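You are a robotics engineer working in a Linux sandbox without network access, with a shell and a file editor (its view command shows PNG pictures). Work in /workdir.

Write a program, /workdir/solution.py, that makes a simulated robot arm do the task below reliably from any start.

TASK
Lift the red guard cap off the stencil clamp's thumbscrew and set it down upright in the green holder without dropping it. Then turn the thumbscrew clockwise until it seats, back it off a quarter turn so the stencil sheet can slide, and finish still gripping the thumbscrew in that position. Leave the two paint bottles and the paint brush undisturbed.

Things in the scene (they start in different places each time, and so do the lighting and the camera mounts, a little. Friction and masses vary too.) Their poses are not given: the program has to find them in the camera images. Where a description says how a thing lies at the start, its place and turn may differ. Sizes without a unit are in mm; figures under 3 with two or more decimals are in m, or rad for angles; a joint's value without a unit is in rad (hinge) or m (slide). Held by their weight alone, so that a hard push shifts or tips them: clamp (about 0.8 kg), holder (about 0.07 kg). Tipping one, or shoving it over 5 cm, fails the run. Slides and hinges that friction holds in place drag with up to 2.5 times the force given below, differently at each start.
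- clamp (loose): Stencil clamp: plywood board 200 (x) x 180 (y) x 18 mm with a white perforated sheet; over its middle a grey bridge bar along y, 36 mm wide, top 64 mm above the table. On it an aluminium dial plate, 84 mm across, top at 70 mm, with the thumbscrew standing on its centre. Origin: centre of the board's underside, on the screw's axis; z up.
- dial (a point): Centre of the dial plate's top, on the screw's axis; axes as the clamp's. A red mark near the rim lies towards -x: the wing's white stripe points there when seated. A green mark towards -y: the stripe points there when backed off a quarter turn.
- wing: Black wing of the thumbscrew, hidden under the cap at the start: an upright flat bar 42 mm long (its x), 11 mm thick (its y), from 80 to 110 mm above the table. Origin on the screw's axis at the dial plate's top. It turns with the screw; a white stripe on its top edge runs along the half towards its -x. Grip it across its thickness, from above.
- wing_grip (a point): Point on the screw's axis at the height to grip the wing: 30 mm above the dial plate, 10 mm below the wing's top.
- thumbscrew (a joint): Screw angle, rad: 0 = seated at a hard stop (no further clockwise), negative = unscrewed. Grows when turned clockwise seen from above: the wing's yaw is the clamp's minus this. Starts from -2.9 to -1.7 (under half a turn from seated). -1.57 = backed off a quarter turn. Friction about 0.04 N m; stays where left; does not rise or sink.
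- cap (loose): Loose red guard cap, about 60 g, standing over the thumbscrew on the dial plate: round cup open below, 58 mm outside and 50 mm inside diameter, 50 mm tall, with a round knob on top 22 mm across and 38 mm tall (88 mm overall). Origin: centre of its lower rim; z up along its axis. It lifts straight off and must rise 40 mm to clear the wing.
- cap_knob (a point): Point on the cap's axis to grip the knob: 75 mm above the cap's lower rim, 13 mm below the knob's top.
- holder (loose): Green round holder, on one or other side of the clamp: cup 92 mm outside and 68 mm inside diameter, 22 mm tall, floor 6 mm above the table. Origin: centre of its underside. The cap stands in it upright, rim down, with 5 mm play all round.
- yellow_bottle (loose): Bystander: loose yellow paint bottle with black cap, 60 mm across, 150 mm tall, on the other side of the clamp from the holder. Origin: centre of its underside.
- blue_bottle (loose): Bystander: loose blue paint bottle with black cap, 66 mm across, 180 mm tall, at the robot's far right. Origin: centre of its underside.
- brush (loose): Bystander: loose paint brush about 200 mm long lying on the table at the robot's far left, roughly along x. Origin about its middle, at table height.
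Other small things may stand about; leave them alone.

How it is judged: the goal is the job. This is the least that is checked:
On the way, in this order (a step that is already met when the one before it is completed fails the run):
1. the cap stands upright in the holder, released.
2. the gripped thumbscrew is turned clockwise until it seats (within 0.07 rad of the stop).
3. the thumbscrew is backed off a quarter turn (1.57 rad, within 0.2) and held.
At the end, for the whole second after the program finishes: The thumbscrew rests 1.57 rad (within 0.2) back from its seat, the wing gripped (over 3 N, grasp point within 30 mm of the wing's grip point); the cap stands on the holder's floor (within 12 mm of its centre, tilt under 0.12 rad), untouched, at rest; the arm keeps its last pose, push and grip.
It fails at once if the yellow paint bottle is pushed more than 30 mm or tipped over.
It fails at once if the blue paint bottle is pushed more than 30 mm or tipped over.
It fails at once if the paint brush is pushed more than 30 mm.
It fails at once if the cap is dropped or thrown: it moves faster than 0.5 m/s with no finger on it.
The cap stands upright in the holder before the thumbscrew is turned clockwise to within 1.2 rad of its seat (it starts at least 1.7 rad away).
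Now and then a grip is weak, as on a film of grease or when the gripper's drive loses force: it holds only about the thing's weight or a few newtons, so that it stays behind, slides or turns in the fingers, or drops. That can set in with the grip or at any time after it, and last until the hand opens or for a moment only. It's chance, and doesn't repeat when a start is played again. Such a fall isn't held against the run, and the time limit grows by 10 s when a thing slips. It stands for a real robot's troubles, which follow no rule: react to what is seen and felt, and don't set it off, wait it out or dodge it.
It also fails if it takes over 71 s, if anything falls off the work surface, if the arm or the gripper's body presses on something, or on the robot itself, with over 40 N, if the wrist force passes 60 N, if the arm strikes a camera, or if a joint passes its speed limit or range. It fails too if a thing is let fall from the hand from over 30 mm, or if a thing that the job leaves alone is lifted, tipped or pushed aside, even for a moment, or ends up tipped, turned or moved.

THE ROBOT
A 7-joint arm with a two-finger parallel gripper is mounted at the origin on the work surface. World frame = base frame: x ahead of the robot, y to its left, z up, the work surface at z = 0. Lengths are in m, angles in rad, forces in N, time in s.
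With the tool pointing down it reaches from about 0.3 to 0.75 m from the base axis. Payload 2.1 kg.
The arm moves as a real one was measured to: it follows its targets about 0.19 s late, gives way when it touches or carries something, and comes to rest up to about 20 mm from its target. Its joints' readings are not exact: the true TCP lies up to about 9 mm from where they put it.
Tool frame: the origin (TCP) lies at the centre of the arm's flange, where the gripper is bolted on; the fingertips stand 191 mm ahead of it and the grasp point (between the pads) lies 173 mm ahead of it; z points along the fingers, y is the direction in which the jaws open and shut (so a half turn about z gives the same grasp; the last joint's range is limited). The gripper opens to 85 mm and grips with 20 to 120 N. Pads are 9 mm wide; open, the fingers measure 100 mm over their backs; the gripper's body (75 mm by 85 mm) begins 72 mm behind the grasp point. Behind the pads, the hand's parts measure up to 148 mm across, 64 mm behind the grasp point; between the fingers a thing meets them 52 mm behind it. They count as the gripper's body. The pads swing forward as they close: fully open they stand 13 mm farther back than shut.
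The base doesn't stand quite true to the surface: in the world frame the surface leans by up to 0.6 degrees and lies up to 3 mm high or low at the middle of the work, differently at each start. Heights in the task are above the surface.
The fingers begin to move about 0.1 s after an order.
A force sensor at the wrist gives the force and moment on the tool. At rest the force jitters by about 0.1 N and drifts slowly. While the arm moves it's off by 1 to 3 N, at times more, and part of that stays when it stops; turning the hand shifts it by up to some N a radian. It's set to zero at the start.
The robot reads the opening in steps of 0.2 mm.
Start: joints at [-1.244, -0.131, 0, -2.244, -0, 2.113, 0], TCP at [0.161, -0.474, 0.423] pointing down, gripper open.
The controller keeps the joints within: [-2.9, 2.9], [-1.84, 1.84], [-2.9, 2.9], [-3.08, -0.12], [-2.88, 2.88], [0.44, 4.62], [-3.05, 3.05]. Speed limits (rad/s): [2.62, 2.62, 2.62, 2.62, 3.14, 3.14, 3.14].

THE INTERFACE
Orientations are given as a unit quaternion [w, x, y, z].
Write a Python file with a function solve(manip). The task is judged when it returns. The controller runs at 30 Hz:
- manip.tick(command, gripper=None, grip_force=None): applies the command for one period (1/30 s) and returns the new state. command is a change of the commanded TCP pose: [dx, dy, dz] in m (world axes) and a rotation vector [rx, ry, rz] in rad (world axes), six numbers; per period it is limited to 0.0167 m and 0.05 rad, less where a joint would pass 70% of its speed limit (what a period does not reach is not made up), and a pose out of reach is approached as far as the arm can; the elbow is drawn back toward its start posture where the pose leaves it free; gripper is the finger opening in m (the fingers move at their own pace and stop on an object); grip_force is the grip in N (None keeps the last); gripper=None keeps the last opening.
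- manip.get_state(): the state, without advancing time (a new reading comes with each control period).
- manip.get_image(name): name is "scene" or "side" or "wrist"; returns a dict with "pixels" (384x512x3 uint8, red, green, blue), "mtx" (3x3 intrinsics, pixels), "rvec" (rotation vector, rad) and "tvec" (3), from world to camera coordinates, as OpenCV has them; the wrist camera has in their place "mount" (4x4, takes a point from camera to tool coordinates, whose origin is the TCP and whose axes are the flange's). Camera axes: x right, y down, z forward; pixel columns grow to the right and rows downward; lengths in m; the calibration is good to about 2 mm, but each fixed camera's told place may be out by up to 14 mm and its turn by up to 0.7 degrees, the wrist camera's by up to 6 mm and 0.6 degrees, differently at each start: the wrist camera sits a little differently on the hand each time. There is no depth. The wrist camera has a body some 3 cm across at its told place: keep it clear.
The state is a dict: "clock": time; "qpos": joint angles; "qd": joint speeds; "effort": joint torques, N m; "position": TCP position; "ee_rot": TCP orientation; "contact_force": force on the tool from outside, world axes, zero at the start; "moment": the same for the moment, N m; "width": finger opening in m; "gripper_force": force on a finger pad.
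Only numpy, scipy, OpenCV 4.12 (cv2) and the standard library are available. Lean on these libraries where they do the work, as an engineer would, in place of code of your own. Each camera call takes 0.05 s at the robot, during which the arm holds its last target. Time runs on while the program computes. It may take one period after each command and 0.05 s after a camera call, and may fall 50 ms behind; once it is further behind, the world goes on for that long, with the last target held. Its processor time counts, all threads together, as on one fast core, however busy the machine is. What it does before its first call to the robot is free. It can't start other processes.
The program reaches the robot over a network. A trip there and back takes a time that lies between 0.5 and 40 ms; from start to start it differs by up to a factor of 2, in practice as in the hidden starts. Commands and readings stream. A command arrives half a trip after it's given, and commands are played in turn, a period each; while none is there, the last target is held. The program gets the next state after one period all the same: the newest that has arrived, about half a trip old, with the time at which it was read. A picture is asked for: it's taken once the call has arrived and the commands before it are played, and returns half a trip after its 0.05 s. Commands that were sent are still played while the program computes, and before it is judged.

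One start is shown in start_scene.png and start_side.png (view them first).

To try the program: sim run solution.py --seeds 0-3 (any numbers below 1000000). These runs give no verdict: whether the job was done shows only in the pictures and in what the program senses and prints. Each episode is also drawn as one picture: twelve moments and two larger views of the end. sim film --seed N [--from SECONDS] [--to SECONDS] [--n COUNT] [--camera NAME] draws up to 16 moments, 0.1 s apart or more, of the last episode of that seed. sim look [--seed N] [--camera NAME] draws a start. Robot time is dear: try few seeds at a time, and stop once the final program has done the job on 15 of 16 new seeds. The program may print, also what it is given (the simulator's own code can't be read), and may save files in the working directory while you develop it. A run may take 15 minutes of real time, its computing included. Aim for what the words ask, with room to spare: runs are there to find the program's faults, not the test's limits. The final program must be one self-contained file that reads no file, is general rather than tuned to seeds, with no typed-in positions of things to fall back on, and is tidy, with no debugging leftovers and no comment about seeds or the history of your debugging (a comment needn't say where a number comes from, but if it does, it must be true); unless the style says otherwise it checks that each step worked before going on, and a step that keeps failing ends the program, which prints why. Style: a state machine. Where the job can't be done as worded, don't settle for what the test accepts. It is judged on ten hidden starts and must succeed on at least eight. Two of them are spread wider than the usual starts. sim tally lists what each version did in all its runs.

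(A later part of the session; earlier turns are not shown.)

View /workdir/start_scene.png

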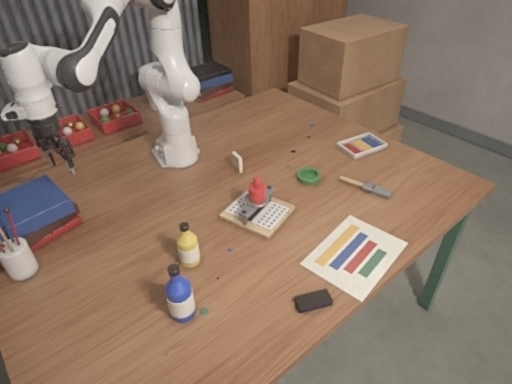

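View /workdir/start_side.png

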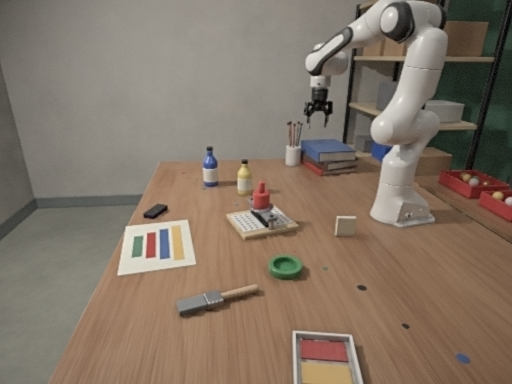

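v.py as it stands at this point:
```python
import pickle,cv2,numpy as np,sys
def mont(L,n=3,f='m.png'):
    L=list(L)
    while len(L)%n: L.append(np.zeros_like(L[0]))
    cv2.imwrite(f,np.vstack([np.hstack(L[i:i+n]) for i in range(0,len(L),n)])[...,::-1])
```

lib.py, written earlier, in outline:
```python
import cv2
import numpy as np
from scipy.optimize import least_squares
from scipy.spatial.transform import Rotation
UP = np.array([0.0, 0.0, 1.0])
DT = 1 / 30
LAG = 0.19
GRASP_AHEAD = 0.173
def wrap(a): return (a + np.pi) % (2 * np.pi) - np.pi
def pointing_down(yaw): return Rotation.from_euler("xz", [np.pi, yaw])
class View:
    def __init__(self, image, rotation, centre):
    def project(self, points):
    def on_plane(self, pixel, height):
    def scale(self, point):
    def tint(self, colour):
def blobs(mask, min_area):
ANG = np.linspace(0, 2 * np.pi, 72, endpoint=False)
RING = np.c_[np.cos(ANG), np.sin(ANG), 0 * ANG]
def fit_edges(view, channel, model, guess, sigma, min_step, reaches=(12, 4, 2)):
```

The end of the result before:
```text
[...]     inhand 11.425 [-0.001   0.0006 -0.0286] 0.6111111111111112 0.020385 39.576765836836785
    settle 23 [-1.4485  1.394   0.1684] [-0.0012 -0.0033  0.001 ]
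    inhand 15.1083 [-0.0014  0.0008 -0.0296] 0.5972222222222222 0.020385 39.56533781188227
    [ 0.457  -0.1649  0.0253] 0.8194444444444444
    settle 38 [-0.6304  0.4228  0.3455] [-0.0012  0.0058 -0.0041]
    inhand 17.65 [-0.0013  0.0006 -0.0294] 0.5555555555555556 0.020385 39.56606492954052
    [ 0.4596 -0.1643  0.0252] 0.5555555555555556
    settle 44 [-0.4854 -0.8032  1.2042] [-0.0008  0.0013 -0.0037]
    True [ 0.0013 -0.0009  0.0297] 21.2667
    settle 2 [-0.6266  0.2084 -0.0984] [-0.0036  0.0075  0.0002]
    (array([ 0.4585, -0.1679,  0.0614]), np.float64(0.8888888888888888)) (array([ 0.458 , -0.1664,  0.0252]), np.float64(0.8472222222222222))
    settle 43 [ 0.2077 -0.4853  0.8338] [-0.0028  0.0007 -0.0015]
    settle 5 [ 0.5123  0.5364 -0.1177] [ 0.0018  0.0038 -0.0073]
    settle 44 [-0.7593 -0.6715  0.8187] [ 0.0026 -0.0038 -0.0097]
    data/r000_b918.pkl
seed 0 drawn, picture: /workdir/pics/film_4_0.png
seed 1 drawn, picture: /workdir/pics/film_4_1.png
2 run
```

```bash
cd /workdir; python3 -c "
from v import *
np.set_printoptions(precision=4,suppress=True,linewidth=200)
log,ims=pickle.load(open('data/r000_b918.pkl','rb'))
mont([i[1]['pixels'] for i in ims[2:]],4)
mont([cv2.resize(i[1]['pixels'][120:300,170:350],None,fx=3.5,fy=3.5,interpolation=cv2.INTER_CUBIC) for i in ims[-3:]+ims[5:6]+ims[9:11]],3,'m2.png')
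for c,g,s,r,t in log:
    if 8.8<s['clock']<10.3 or 20.4<s['clock']<22.2: print('%.2f'%s['clock'],s['position'],s['contact_force'].round(1),s['width'],round(s['gripper_force'],1),t*1000)
log,ims=pickle.load(open('data/r001_fc31.pkl','rb'))
for c,g,s,r,t in log[::2]:
    if 8.8<s['clock']<11: print('%.2f'%s['clock'],s['position'],s['contact_force'].round(1),s['width'],round(s['gripper_force'],1))
"
```

View /workdir/m.png

View /workdir/m2.png

```text
8.81 [0.4669 0.1479 0.3196] [1.6 5.4 0. ] 0.049981000000000005 0.0 [  1.669   -0.6655   5.4817 -11.5294 -15.7115  -8.9855]
8.84 [0.4669 0.1478 0.3196] [1.6 5.2 0.2] 0.049981000000000005 0.0 [  1.6905  -0.9813   5.6915 -11.5629 -15.7909  -9.271 ]
8.88 [0.467  0.1477 0.3196] [1.5 5.2 0.2] 0.049981000000000005 0.0 [  1.711   -1.2887   5.8982 -11.5939 -15.8704  -9.5431]
8.91 [0.4671 0.1475 0.3196] [ 1.2  5.1 -0.3] 0.049981000000000005 0.0 [  1.708   -1.5792   6.1019 -11.623  -15.9447  -9.7928]
8.94 [0.4672 0.1471 0.3196] [ 1.2  5.1 -0.1] 0.049981000000000005 0.0 [  1.6881  -1.8503   6.2987 -11.6519 -16.017  -10.0228]
8.97 [0.4673 0.1467 0.3197] [ 1.2  5.  -0.2] 0.049981000000000005 0.0 [  1.6407  -2.0599   6.4957 -11.6767 -16.0887 -10.2062]
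9.01 [0.4674 0.1463 0.3197] [ 1.3  5.1 -0.4] 0.049981000000000005 0.0 [  1.5536  -2.1722   6.6775 -11.6971 -16.1521 -10.3459]
9.04 [0.4675 0.1459 0.3199] [ 1.7  4.9 -0.3] 0.049981000000000005 0.0 [  1.4317  -2.168    6.8469 -11.713  -16.2109 -10.433 ]
9.12 [0.4677 0.1453 0.3202] [1.4 5.  0.1] 0.049981000000000005 0.0 [  1.2083  -1.9575   6.9263 -11.7278 -16.2309 -10.413 ]
9.16 [0.4678 0.1452 0.3204] [1.6 4.9 0.2] 0.049981000000000005 0.0 [  0.9573  -1.7034   6.9717 -11.7452 -16.2366 -10.37  ]
9.19 [0.4678 0.1452 0.3206] [1.7 4.8 0.3] 0.049981000000000005 0.0 [  0.6967  -1.4414   6.9741 -11.7655 -16.2252 -10.3149]
9.22 [0.4678 0.1452 0.3207] [1.9 5.  0.1] 0.046508 0.0 [  0.4298  -1.181    6.9354 -11.7935 -16.1968 -10.2556]
9.26 [0.4677 0.1454 0.3209] [1.7 5.1 0.2] 0.041525000000000006 0.0 [  0.1592  -0.9297   6.8575 -11.8244 -16.1517 -10.2096]
9.29 [0.4676 0.1457 0.3209] [ 1.6  5.5 -0. ] 0.036542000000000005 0.0 [ -0.1107  -0.7259   6.7415 -11.8593 -16.0938 -10.1863]
9.32 [0.4675 0.1461 0.3211] [1.4 5.1 0.1] 0.031559000000000004 0.0 [ -0.3725  -0.5978   6.6076 -11.8976 -16.0301 -10.1991]
9.36 [0.4674 0.1464 0.321 ] [1.4 4.9 0. ] 0.026576000000000002 0.0 [ -0.6303  -0.5591   6.4484 -11.9359 -15.9523 -10.2721]
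9.39 [0.4673 0.1469 0.3211] [1.1 4.4 1.8] 0.021593 4.7 [ -0.8674  -0.616    6.2904 -11.9752 -15.8753 -10.3932]
9.43 [0.4672 0.1472 0.3215] [ 1.4  5.2 -0.4] 0.020385 39.6 [ -1.0708  -0.7846   6.1263 -12.0162 -15.7976 -10.56  ]
9.46 [0.4671 0.1475 0.3217] [ 1.8  5.3 -0.6] 0.020385 39.6 [ -1.3086  -1.0198   5.8668 -12.0507 -15.6701 -10.7563]
9.49 [0.4671 0.1477 0.3217] [ 1.7  5.4 -0.9] 0.020385 39.6 [ -1.538   -1.2976   5.5852 -12.0896 -15.5211 -10.9651]
9.53 [0.467  0.1478 0.3217] [ 1.4  5.  -0.6] 0.020385 39.6 [ -1.745   -1.593    5.3066 -12.128  -15.3773 -11.1722]
9.56 [0.4669 0.1478 0.3216] [ 1.9  5.3 -0.4] 0.020385 39.6 [ -1.9406  -1.8979   5.0268 -12.1675 -15.2318 -11.3734]
9.59 [0.4668 0.1476 0.3214] [ 1.6  5.4 -0.4] 0.020385 39.6 [ -2.1058  -2.2      4.7562 -12.2035 -15.0962 -11.5698]
9.62 [0.4668 0.1474 0.3213] [1.6 5.1 0.7] 0.020385 39.7 [ -2.2276  -2.4845   4.5042 -12.2331 -14.983  -11.749 ]
9.66 [0.4669 0.1472 0.3213] [1.4 5.3 1.1] 0.020385 39.7 [ -2.3333  -2.7498   4.2707 -12.2621 -14.8794 -11.8992]
9.69 [0.4669 0.147  0.3214] [1.9 5.6 1.2] 0.020385 39.7 [ -2.4576  -2.9957   4.0388 -12.2925 -14.7763 -12.0228]
9.72 [0.467  0.1468 0.3214] [1.8 5.2 0.9] 0.020385 39.7 [ -2.5936  -3.1885   3.8045 -12.3229 -14.6754 -12.1217]
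9.76 [0.467  0.1466 0.3214] [1.5 5.4 1.3] 0.020385 39.7 [ -2.7469  -3.3162   3.5703 -12.3501 -14.5733 -12.1881]
9.79 [0.4671 0.1463 0.3214] [1.5 5.3 1.6] 0.020385 39.7 [ -2.9174  -3.3957   3.3352 -12.3807 -14.4712 -12.2198]
9.82 [0.4672 0.1462 0.3213] [1.4 5.6 1.7] 0.020385 39.7 [ -3.1035  -3.4201   3.0993 -12.4106 -14.3689 -12.2262]
9.86 [0.4672 0.1461 0.3213] [1.4 5.6 1.8] 0.020385 39.7 [ -3.2995  -3.4054   2.8707 -12.4441 -14.2708 -12.1985]
9.89 [0.4672 0.146  0.3213] [1.6 5.5 1.9] 0.020385 39.7 [ -3.4989  -3.3654   2.6451 -12.4752 -14.1734 -12.167 ]
9.97 [0.4672 0.1461 0.3213] [1.5 5.3 2.2] 0.020385 39.9 [ -3.6957  -3.317    2.4249 -12.508  -14.0778 -12.1247]
10.01 [0.4671 0.1461 0.3213] [1.5 5.2 2.2] 0.020385 39.9 [ -3.8947  -3.2687   2.2035 -12.5385 -13.9797 -12.0915]
10.04 [0.4672 0.1461 0.3213] [1.6 5.  2.2] 0.020385 39.9 [ -4.0852  -3.2271   1.9805 -12.567  -13.8825 -12.0668]
10.07 [0.4671 0.1461 0.3213] [1.7 5.1 2.2] 0.020385 39.9 [ -4.2809  -3.1845   1.7556 -12.5957 -13.7839 -12.0414]
10.11 [0.4671 0.1461 0.3213] [1.5 5.2 2.1] 0.020385 39.9 [ -4.4719  -3.1444   1.5264 -12.6251 -13.6853 -12.016 ]
10.14 [0.4671 0.1461 0.3214] [1.9 5.  1.5] 0.020385 39.9 [ -4.6569  -3.1071   1.3132 -12.6521 -13.5898 -11.9933]
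10.18 [0.4671 0.1461 0.3213] [1.9 5.2 1.1] 0.020385 39.8 [ -4.841   -3.0708   1.1055 -12.6812 -13.4862 -11.9734]
10.21 [0.467  0.1461 0.3214] [1.8 5.1 0.7] 0.020385 39.8 [ -5.0124  -3.0404   0.9463 -12.7092 -13.3869 -11.9582]
10.24 [0.4669 0.1461 0.3214] [1.8 5.  0.2] 0.020385 39.7 [ -5.1733  -3.0008   0.913  -12.7369 -13.2854 -11.9406]
10.28 [0.4668 0.1461 0.3214] [ 1.7  4.8 -0.8] 0.020385 39.6 [ -5.3048  -2.967    1.0704 -12.762  -13.1852 -11.9351]
20.43 [ 0.4594 -0.1641  0.2811] [ 1.9  5.6 -1. ] 0.020385 39.6 [ -0.0191  -3.5005   0.3689 -16.3535   1.8475 -12.2486]
20.47 [ 0.4594 -0.1644  0.2799] [ 1.8  4.9 -0.9] 0.020385 39.6 [  0.3746  -3.7617  -0.106  -16.4447   1.5805 -12.2713]
20.50 [ 0.4595 -0.1647  0.2785] [ 1.7  5.2 -0.6] 0.020385 39.6 [  0.7583  -3.9544  -0.5454 -16.5194   1.3273 -12.2706]
20.53 [ 0.4597 -0.1651  0.277 ] [1.7 5.3 0. ] 0.020385 39.6 [  1.1291  -4.0432  -0.9352 -16.5752   1.0866 -12.236 ]
20.57 [ 0.4598 -0.1654  0.2754] [ 1.5  4.6 -0.4] 0.020385 39.6 [  1.482   -4.0345  -1.2693 -16.6157   0.8615 -12.1579]
20.60 [ 0.46   -0.1656  0.2738] [ 1.1  4.6 -0.8] 0.020385 39.6 [  1.8168  -3.9318  -1.5401 -16.64     0.6487 -12.0515]
20.63 [ 0.4601 -0.1657  0.2722] [ 1.3  4.4 -0.6] 0.020385 39.6 [  2.1312  -3.7678  -1.6819 -16.6492   0.4439 -11.9284]
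20.67 [ 0.4602 -0.1658  0.2705] [ 1.2  4.8 -0.4] 0.020385 39.6 [  2.4333  -3.567   -1.6527 -16.6504   0.2315 -11.8024]
20.70 [ 0.4605 -0.1657  0.269 ] [ 2.   4.9 -0.1] 0.020385 39.6 [  2.7262  -3.335   -1.4546 -16.646    0.0093 -11.6644]
20.73 [ 0.4606 -0.1656  0.2676] [ 1.6  4.8 -0.5] 0.020385 39.6 [  3.001   -3.1155  -1.1738 -16.6349  -0.2222 -11.5495]
20.77 [ 0.4608 -0.1654  0.2663] [ 1.5  4.8 -0.8] 0.020385 39.6 [  3.2622  -2.9192  -0.8493 -16.6172  -0.4645 -11.4628]
20.80 [ 0.461  -0.1652  0.265 ] [ 1.5  4.6 -0.9] 0.020385 39.6 [  3.5055  -2.7651  -0.4933 -16.5985  -0.7197 -11.4036]
20.83 [ 0.4612 -0.165   0.264 ] [ 1.5  4.5 -0.6] 0.020385 39.6 [  3.7155  -2.6768  -0.1143 -16.5809  -0.99   -11.387 ]
20.87 [ 0.4614 -0.1647  0.2632] [ 1.4  4.5 -0.9] 0.020385 39.6 [  3.8852  -2.6439   0.2647 -16.5616  -1.2645 -11.412 ]
20.90 [ 0.4615 -0.1645  0.2625] [ 1.3  4.2 -1.1] 0.020385 39.6 [  4.0089  -2.6738   0.6284 -16.5391  -1.5383 -11.4774]
20.93 [ 0.4617 -0.1643  0.2619] [ 1.6  4.8 -0.8] 0.020385 39.6 [  4.0752  -2.7582   0.9588 -16.5109  -1.8014 -11.5841]
20.97 [ 0.4618 -0.1641  0.2614] [ 1.7  5.1 -0.7] 0.020385 39.6 [  4.1014  -2.8836   1.2519 -16.4788  -2.057  -11.71  ]
21.00 [ 0.4619 -0.164   0.261 ] [ 1.6  5.4 -0.5] 0.020385 39.6 [  4.0753  -3.0439   1.4837 -16.4385  -2.2955 -11.8563]
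21.03 [ 0.462  -0.164   0.2606] [ 1.6  5.2 -0.5] 0.020385 39.6 [  4.0108  -3.2179   1.581  -16.3897  -2.5195 -12.0113]
21.07 [ 0.4621 -0.1641  0.2602] [ 1.5  5.  -0.3] 0.020385 39.6 [  3.9052  -3.3882   1.5415 -16.3326  -2.7248 -12.171 ]
21.10 [ 0.4622 -0.1642  0.2599] [ 1.6  5.  -0.4] 0.020385 39.6 [  3.7675  -3.533    1.3623 -16.2669  -2.9088 -12.3221]
21.13 [ 0.4622 -0.1644  0.2594] [ 1.5  5.3 -0.5] 0.020385 39.6 [  3.5938  -3.633    1.0865 -16.1897  -3.069  -12.4576]
21.17 [ 0.4622 -0.1646  0.2588] [ 1.5  5.1 -0.7] 0.020385 39.6 [  3.4075  -3.6843   0.7717 -16.1043  -3.2144 -12.5741]
21.20 [ 0.4622 -0.1649  0.2582] [ 1.5  5.4 -0.8] 0.020385 39.6 [  3.2049  -3.6672   0.4246 -16.0089  -3.3471 -12.6628]
21.23 [ 0.4621 -0.1652  0.2574] [ 1.1  5.1 -0.3] 0.020385 39.6 [  2.9955  -3.5689   0.0585 -15.9058  -3.4677 -12.713 ]
21.27 [ 0.4624 -0.1653  0.2573] [1.  5.4 3.2] 0.020385 40.2 [  2.7885  -3.3998  -0.3116 -15.796   -3.5855 -12.729 ]
21.30 [ 0.4624 -0.1653  0.2572] [0.5 6.2 4.7] 0.020385 40.2 [  2.5065  -3.1803  -0.749  -15.654   -3.6225 -12.7449]
21.33 [ 0.4624 -0.1653  0.2573] [0.5 6.  4.5] 0.020385 40.2 [  2.2125  -2.9531  -1.2575 -15.5047  -3.6352 -12.7616]
21.37 [ 0.4624 -0.1653  0.2572] [0.6 5.9 4.6] 0.020385 40.2 [  1.9131  -2.7233  -1.8399 -15.3552  -3.6414 -12.7768]
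21.40 [ 0.4624 -0.1653  0.2572] [0.4 5.9 4.7] 0.020385 40.2 [  1.6137  -2.5025  -2.4892 -15.2049  -3.6457 -12.8017]
21.43 [ 0.4624 -0.1653  0.2573] [0.2 5.9 4.9] 0.020385 40.2 [  1.3136  -2.2793  -3.2033 -15.0552  -3.6493 -12.8232]
21.47 [ 0.4624 -0.1653  0.2572] [0.3 5.7 4.7] 0.020385 40.2 [  1.0117  -2.0516  -3.9813 -14.9043  -3.6498 -12.8444]
21.50 [ 0.4624 -0.1652  0.2572] [0.2 5.7 5. ] 0.020385 40.2 [  0.7132  -1.8228  -4.5951 -14.7577  -3.6533 -12.856 ]
21.53 [ 0.4624 -0.1653  0.2572] [0.2 5.7 5.6] 0.020385 40.2 [  0.4136  -1.6131  -4.5827 -14.6125  -3.6574 -12.8785]
21.57 [ 0.4624 -0.1653  0.2572] [0.2 5.6 5.9] 0.020385 40.3 [  0.116   -1.3808  -4.5748 -14.4663  -3.6586 -12.89  ]
21.60 [ 0.4623 -0.1652  0.257 ] [1.3 4.7 0.4] 0.023858 0.0 [ -0.1806  -1.1606  -4.5575 -14.3208  -3.6593 -12.9041]
21.63 [ 0.4619 -0.1651  0.2565] [1.9 4.8 0.3] 0.028690000000000004 0.0 [ -0.4645  -0.952   -4.4927 -14.1771  -3.6645 -12.9245]
21.67 [ 0.4615 -0.1649  0.2559] [1.6 5.  0.5] 0.033673 0.0 [ -0.6899  -0.8007  -4.2965 -14.048   -3.7056 -12.9483]
21.70 [ 0.4611 -0.1647  0.2554] [1.6 4.9 0.5] 0.038807 0.0 [ -0.7733  -0.7049  -4.0096 -13.933   -3.7867 -12.9777]
21.73 [ 0.4606 -0.1644  0.2549] [1.6 4.6 0.8] 0.043639000000000004 0.0 [ -0.7213  -0.6712  -3.6686 -13.8323  -3.9016 -13.0127]
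21.77 [ 0.4603 -0.1642  0.2545] [1.6 5.  0.1] 0.044847000000000005 0.0 [ -0.5271  -0.7059  -3.2779 -13.7432  -4.0524 -13.0616]
21.80 [ 0.4601 -0.164   0.2542] [1.7 5.3 0.3] 0.044998 0.0 [ -0.2578  -0.8124  -2.8479 -13.6657  -4.2264 -13.1207]
21.83 [ 0.46   -0.1639  0.2541] [1.6 5.2 0.2] 0.044998 0.0 [  0.0466  -0.9736  -2.3861 -13.598   -4.4268 -13.1978]
21.87 [ 0.46   -0.1639  0.2541] [1.7 4.9 0.5] 0.044998 0.0 [  0.3594  -1.1622  -1.9155 -13.5328  -4.63   -13.2839]
21.90 [ 0.46   -0.1638  0.2541] [1.7 5.2 0.3] 0.044998 0.0 [  0.6696  -1.3643  -1.4454 -13.4694  -4.8308 -13.3726]
21.93 [ 0.46   -0.1639  0.2541] [1.7 5.2 0.1] 0.044998 0.0 [  0.9761  -1.5703  -0.9732 -13.403   -5.0238 -13.4641]
21.97 [ 0.46   -0.1639  0.2541] [1.6 5.2 0. ] 0.044998 0.0 [  1.2754  -1.7695  -0.5038 -13.334   -5.2055 -13.5545]
22.00 [ 0.46   -0.1639  0.2541] [1.6 5.  0.2] 0.044998 0.0 [  1.5711  -1.9571  -0.0362 -13.2613  -5.3786 -13.6431]
22.03 [ 0.46   -0.164   0.2541] [ 1.6  5.3 -0.1] 0.044998 0.0 [  1.8643  -2.1329   0.4295 -13.1871  -5.5457 -13.7272]
22.07 [ 0.46   -0.1641  0.2541] [2.  5.1 0.2] 0.044998 0.0 [  2.1601  -2.2917   0.8958 -13.1145  -5.7099 -13.7997]
22.10 [ 0.4599 -0.1642  0.2541] [1.7 5.2 0.2] 0.044998 0.0 [  2.4564  -2.4152   1.3592 -13.0392  -5.869  -13.8517]
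22.13 [ 0.4599 -0.1644  0.2541] [ 1.8  5.3 -0. ] 0.044998 0.0 [  2.7577  -2.5151   1.8232 -12.9654  -6.0306 -13.8907]
22.17 [ 0.4599 -0.1644  0.2541] [1.8 5.2 0.1] 0.044998 0.0 [  3.0638  -2.5861   2.2879 -12.8907  -6.1925 -13.9166]
8.82 [0.5991 0.0196 0.3249] [-7.1 -3.2 -0.4] 0.049981000000000005 0.0
8.89 [0.5988 0.0198 0.3254] [-7.2 -3.4  0. ] 0.046508 0.0
8.96 [0.5987 0.0203 0.3254] [-7.1 -3.6 -0. ] 0.036542000000000005 0.0
9.03 [0.5986 0.021  0.3251] [-7.1 -3.4  0.2] 0.026576000000000002 0.0
9.09 [0.5985 0.0216 0.3253] [-7.8 -3.6  0.2] 0.020234000000000002 39.5
9.16 [0.5985 0.0219 0.3254] [-6.8 -3.1 -0.5] 0.020234000000000002 39.5
9.22 [0.5984 0.0219 0.3252] [-7.5 -3.   2. ] 0.020234000000000002 39.7
9.29 [0.5984 0.0218 0.3252] [-7.2 -2.9  1.4] 0.020234000000000002 39.7
9.36 [0.5984 0.0216 0.3251] [-6.9 -2.5  0.8] 0.021442000000000003 10.6
9.43 [0.5983 0.0211 0.3248] [-7.1 -2.9  0.6] 0.021895 1.5
9.49 [0.5981 0.0205 0.3244] [-7.3 -3.1  0.1] 0.021895 1.5
9.56 [0.598 0.02  0.324] [-6.8 -3.   0. ] 0.021895 1.5
9.68 [0.5979 0.02   0.3239] [-7.1 -3.6 -0. ] 0.021895 1.6
9.74 [0.5979 0.0201 0.3239] [-7.4 -3.5 -0.1] 0.021895 1.6
9.81 [0.5979 0.0204 0.3239] [-7.2 -3.7 -0. ] 0.021895 1.6
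9.88 [0.5978 0.0208 0.3238] [-7.2 -3.4  0.1] 0.021895 1.6
9.94 [0.5979 0.0212 0.3238] [-7.2 -3.3 -0.2] 0.021895 1.5
10.01 [0.598  0.0215 0.3243] [-7.6 -3.2 -1. ] 0.021895 1.4
10.07 [0.5987 0.0218 0.3261] [-7.4 -2.7 -1. ] 0.021895 1.3
10.14 [0.5997 0.0219 0.3297] [-6.9 -2.5 -1.7] 0.021895 1.2
10.21 [0.6006 0.0216 0.335 ] [-7.8 -2.6 -1.2] 0.021895 1.2
10.28 [0.601  0.0212 0.3417] [-7.7 -3.6 -0.7] 0.021895 1.5
10.34 [0.6007 0.0208 0.3494] [-7.1 -3.5 -1.2] 0.021744000000000003 1.5
10.41 [0.5999 0.0204 0.3572] [-7.8 -2.6  0.1] 0.021442000000000003 1.3
10.47 [0.5989 0.0202 0.3646] [-6.5 -3.3  0.4] 0.00755 0.0
10.54 [0.5977 0.0202 0.3709] [-6.3 -3.7  0.7] 0.000151 0.0
10.61 [0.5967 0.0204 0.3758] [-7.  -4.   0.2] 0.0 0.0
10.68 [0.5959 0.0208 0.3792] [-7.  -3.6  0.9] 0.0 0.0
10.74 [0.5956 0.0213 0.3811] [-7.  -3.6  0.4] 0.0 0.0
10.81 [0.5956 0.0216 0.3819] [-7.1 -3.5 -0.1] 0.0 0.0
10.88 [0.5957 0.0218 0.3823] [-7.2 -3.2 -0.1] 0.0 0.0
10.94 [0.5958 0.0215 0.3827] [-7.  -3.3 -0.4] 0.0 0.0
```

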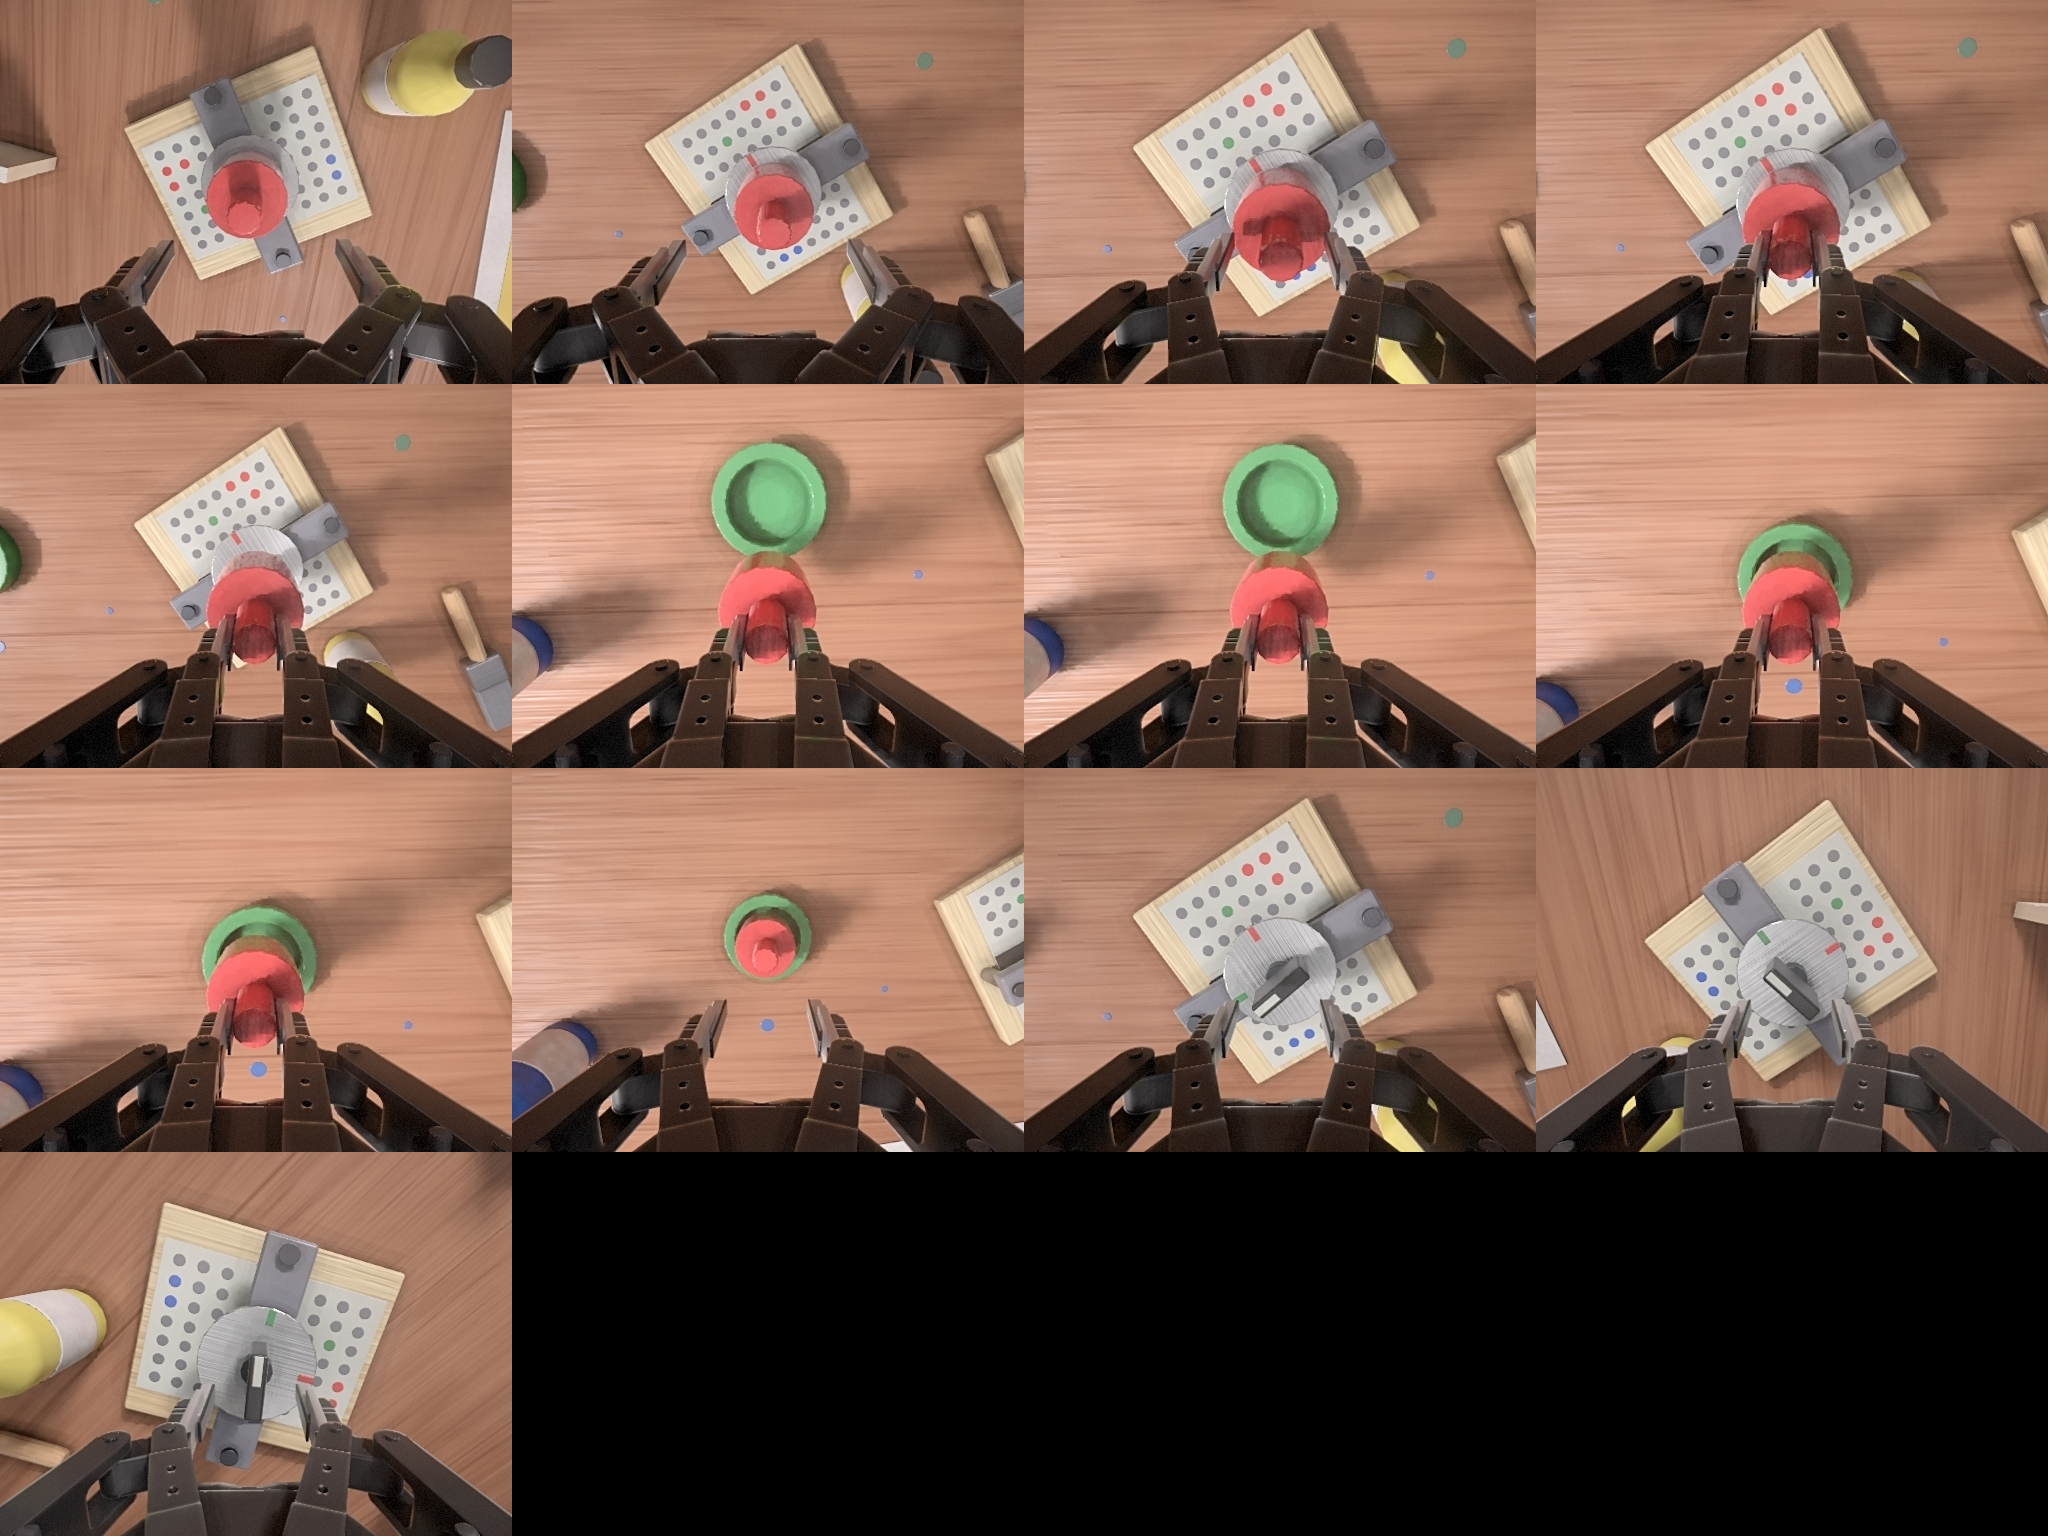

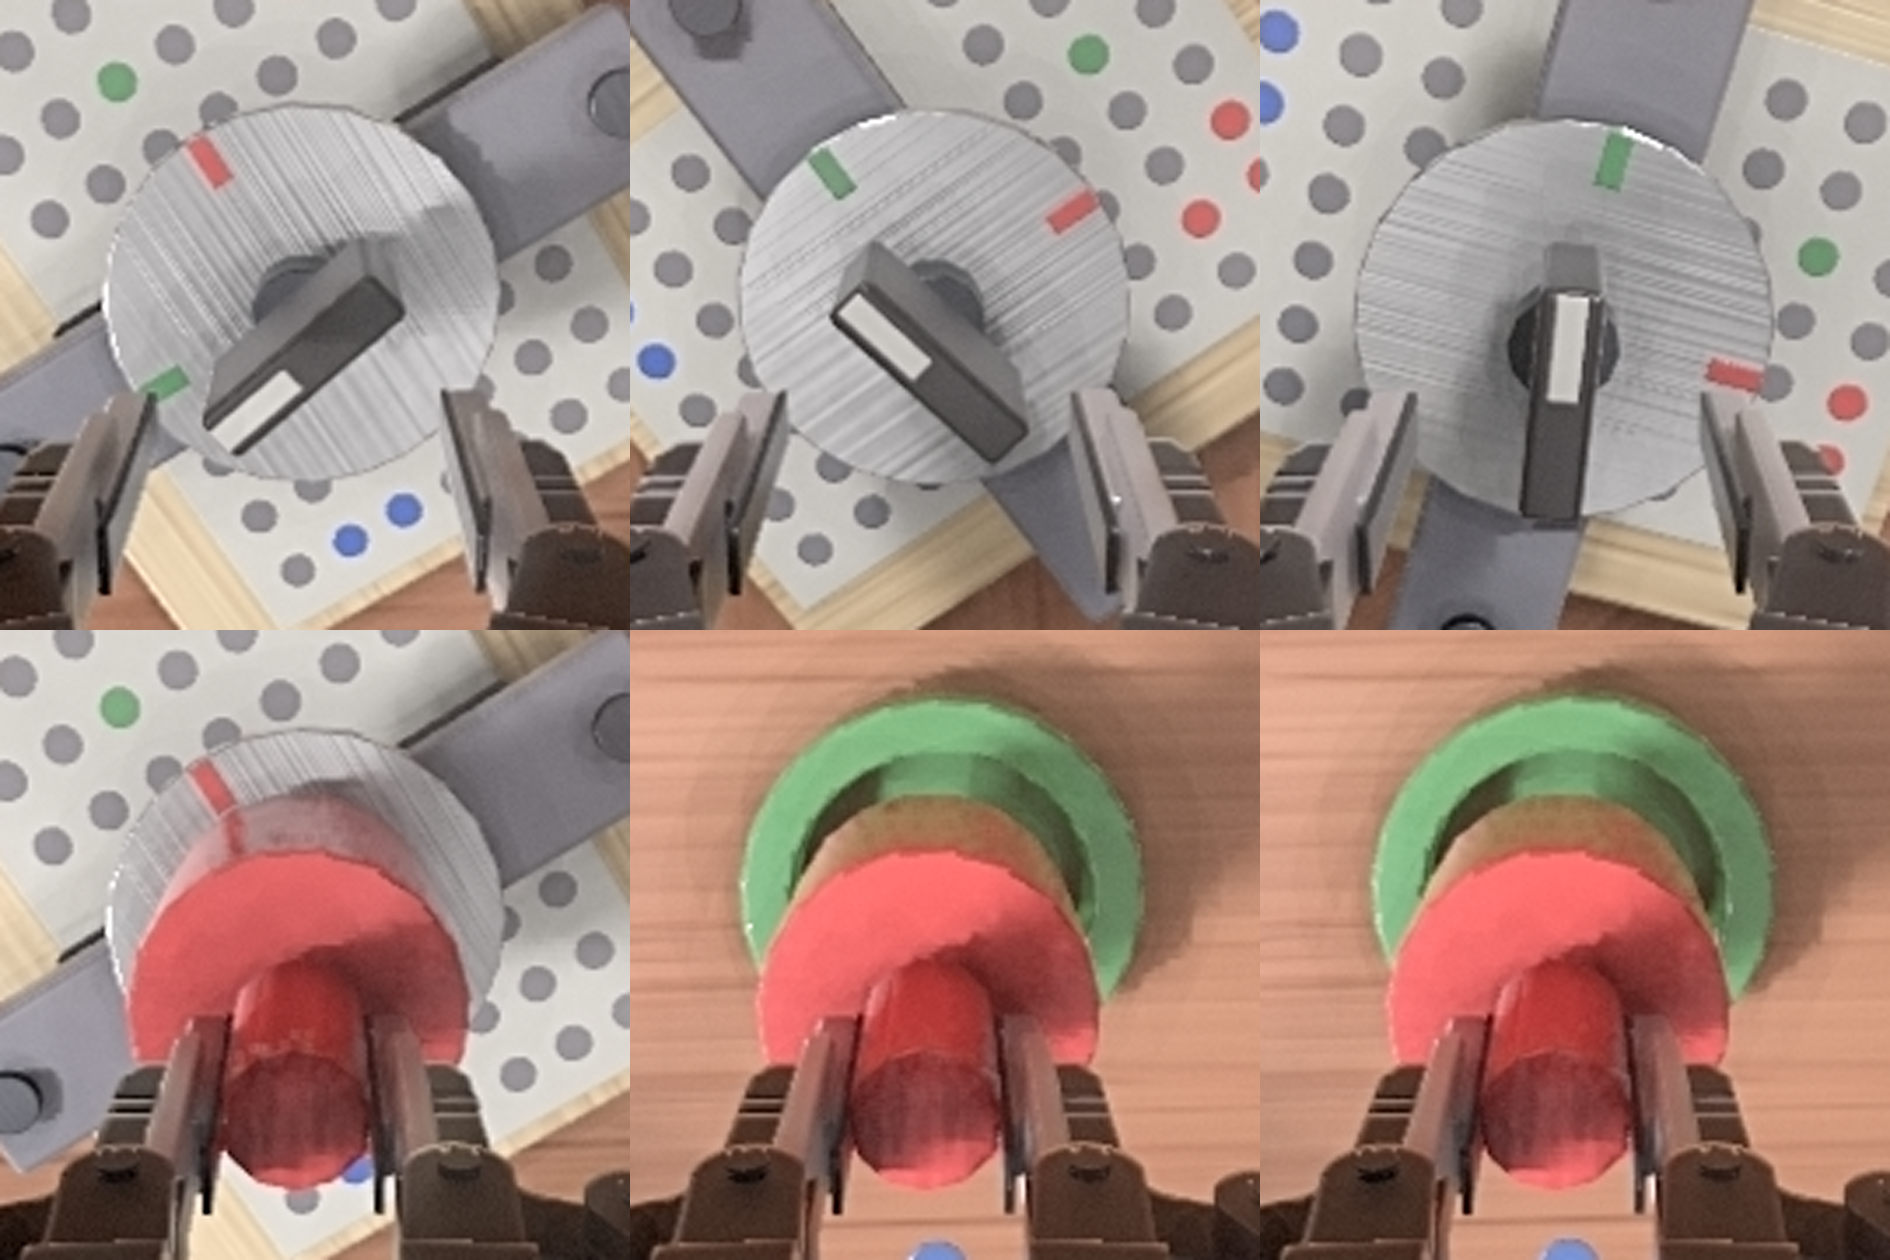

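```bash
cd /workdir; cat > t4.py <<'E'
from v import *
from lib import *
np.set_printoptions(precision=4,suppress=True,linewidth=200)
log,ims=pickle.load(open('data/r000_b918.pkl','rb'))
def wv(d,s,sh):
    R=Rotation.from_quat(s['ee_rot'],scalar_first=True).as_matrix();M=np.array(d['mount'])
    return View(d,R@M[:3,:3],s['position']+R@(M[:3,3]+sh))
out=[]
for z in (.0704,.1104):
  for n,d,s in ims[-3:]:
    v=wv(d,s,np.array([-.0043,-.0042,0]))
    g=np.arange(-250,251)*.0002; X,Y=np.meshgrid(g,-g); P=np.stack([X+.4667,Y+.1464,0*X+z],-1)
    uv=v.project(P).astype(np.float32); im=cv2.remap(d['pixels'],uv,None,cv2.INTER_CUBIC)
    if z<.1:
        for col,th in(('red',.13),('green',.06)):
            m=(cv2.remap(v.tint(col),uv,None,cv2.INTER_LINEAR)>th)&(np.hypot(X,Y)<.043)
            print(col,cv2.minAreaRect(np.c_[X[m],Y[m]].astype(np.float32)*1000))
        cv2.circle(im,(250,250),210,(255,0,255))
    else:
        m=(im[...,1]>150).astype(np.uint8); l=cv2.connectedComponents(m)[1]; m=l==l[250-int(50*np.sin(-.85)),250+int(50*np.cos(-.85))]
        print('stripe',cv2.minAreaRect(np.c_[X[m],Y[m]].astype(np.float32)*1000))
    cv2.drawMarker(im,(250,250),(255,0,255)); out.append(im)
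mont(out)
E
python3 t4.py
```

View /workdir/m.png

```text
red ((-30.06058692932129, -17.947647094726562), (10.047243118286133, 4.264324188232422), 32.47119903564453)
green ((19.662267684936523, -28.632080078125), (4.351360321044922, 7.964545249938965), 29.05466079711914)
red ((-31.158550262451172, -18.442487716674805), (9.962250709533691, 4.290103912353516), 30.256412506103516)
green ((18.861074447631836, -29.887248992919922), (2.654310464859009, 7.881012439727783), 34.99201583862305)
red ((-32.07692337036133, -18.28461456298828), (10.428365707397461, 4.382133483886719), 33.6900634765625)
green ((17.999670028686523, -29.576393127441406), (4.2027411460876465, 9.790193557739258), 31.759489059448242)
stripe ((0.0, 0.0), (100.0, 100.0), 90.0)
stripe ((6.928516387939453, -7.056094169616699), (5.333188056945801, 18.520374298095703), 41.74277877807617)
stripe ((5.916613578796387, -7.184662818908691), (5.347108840942383, 18.743141174316406), 42.709388732910156)
```

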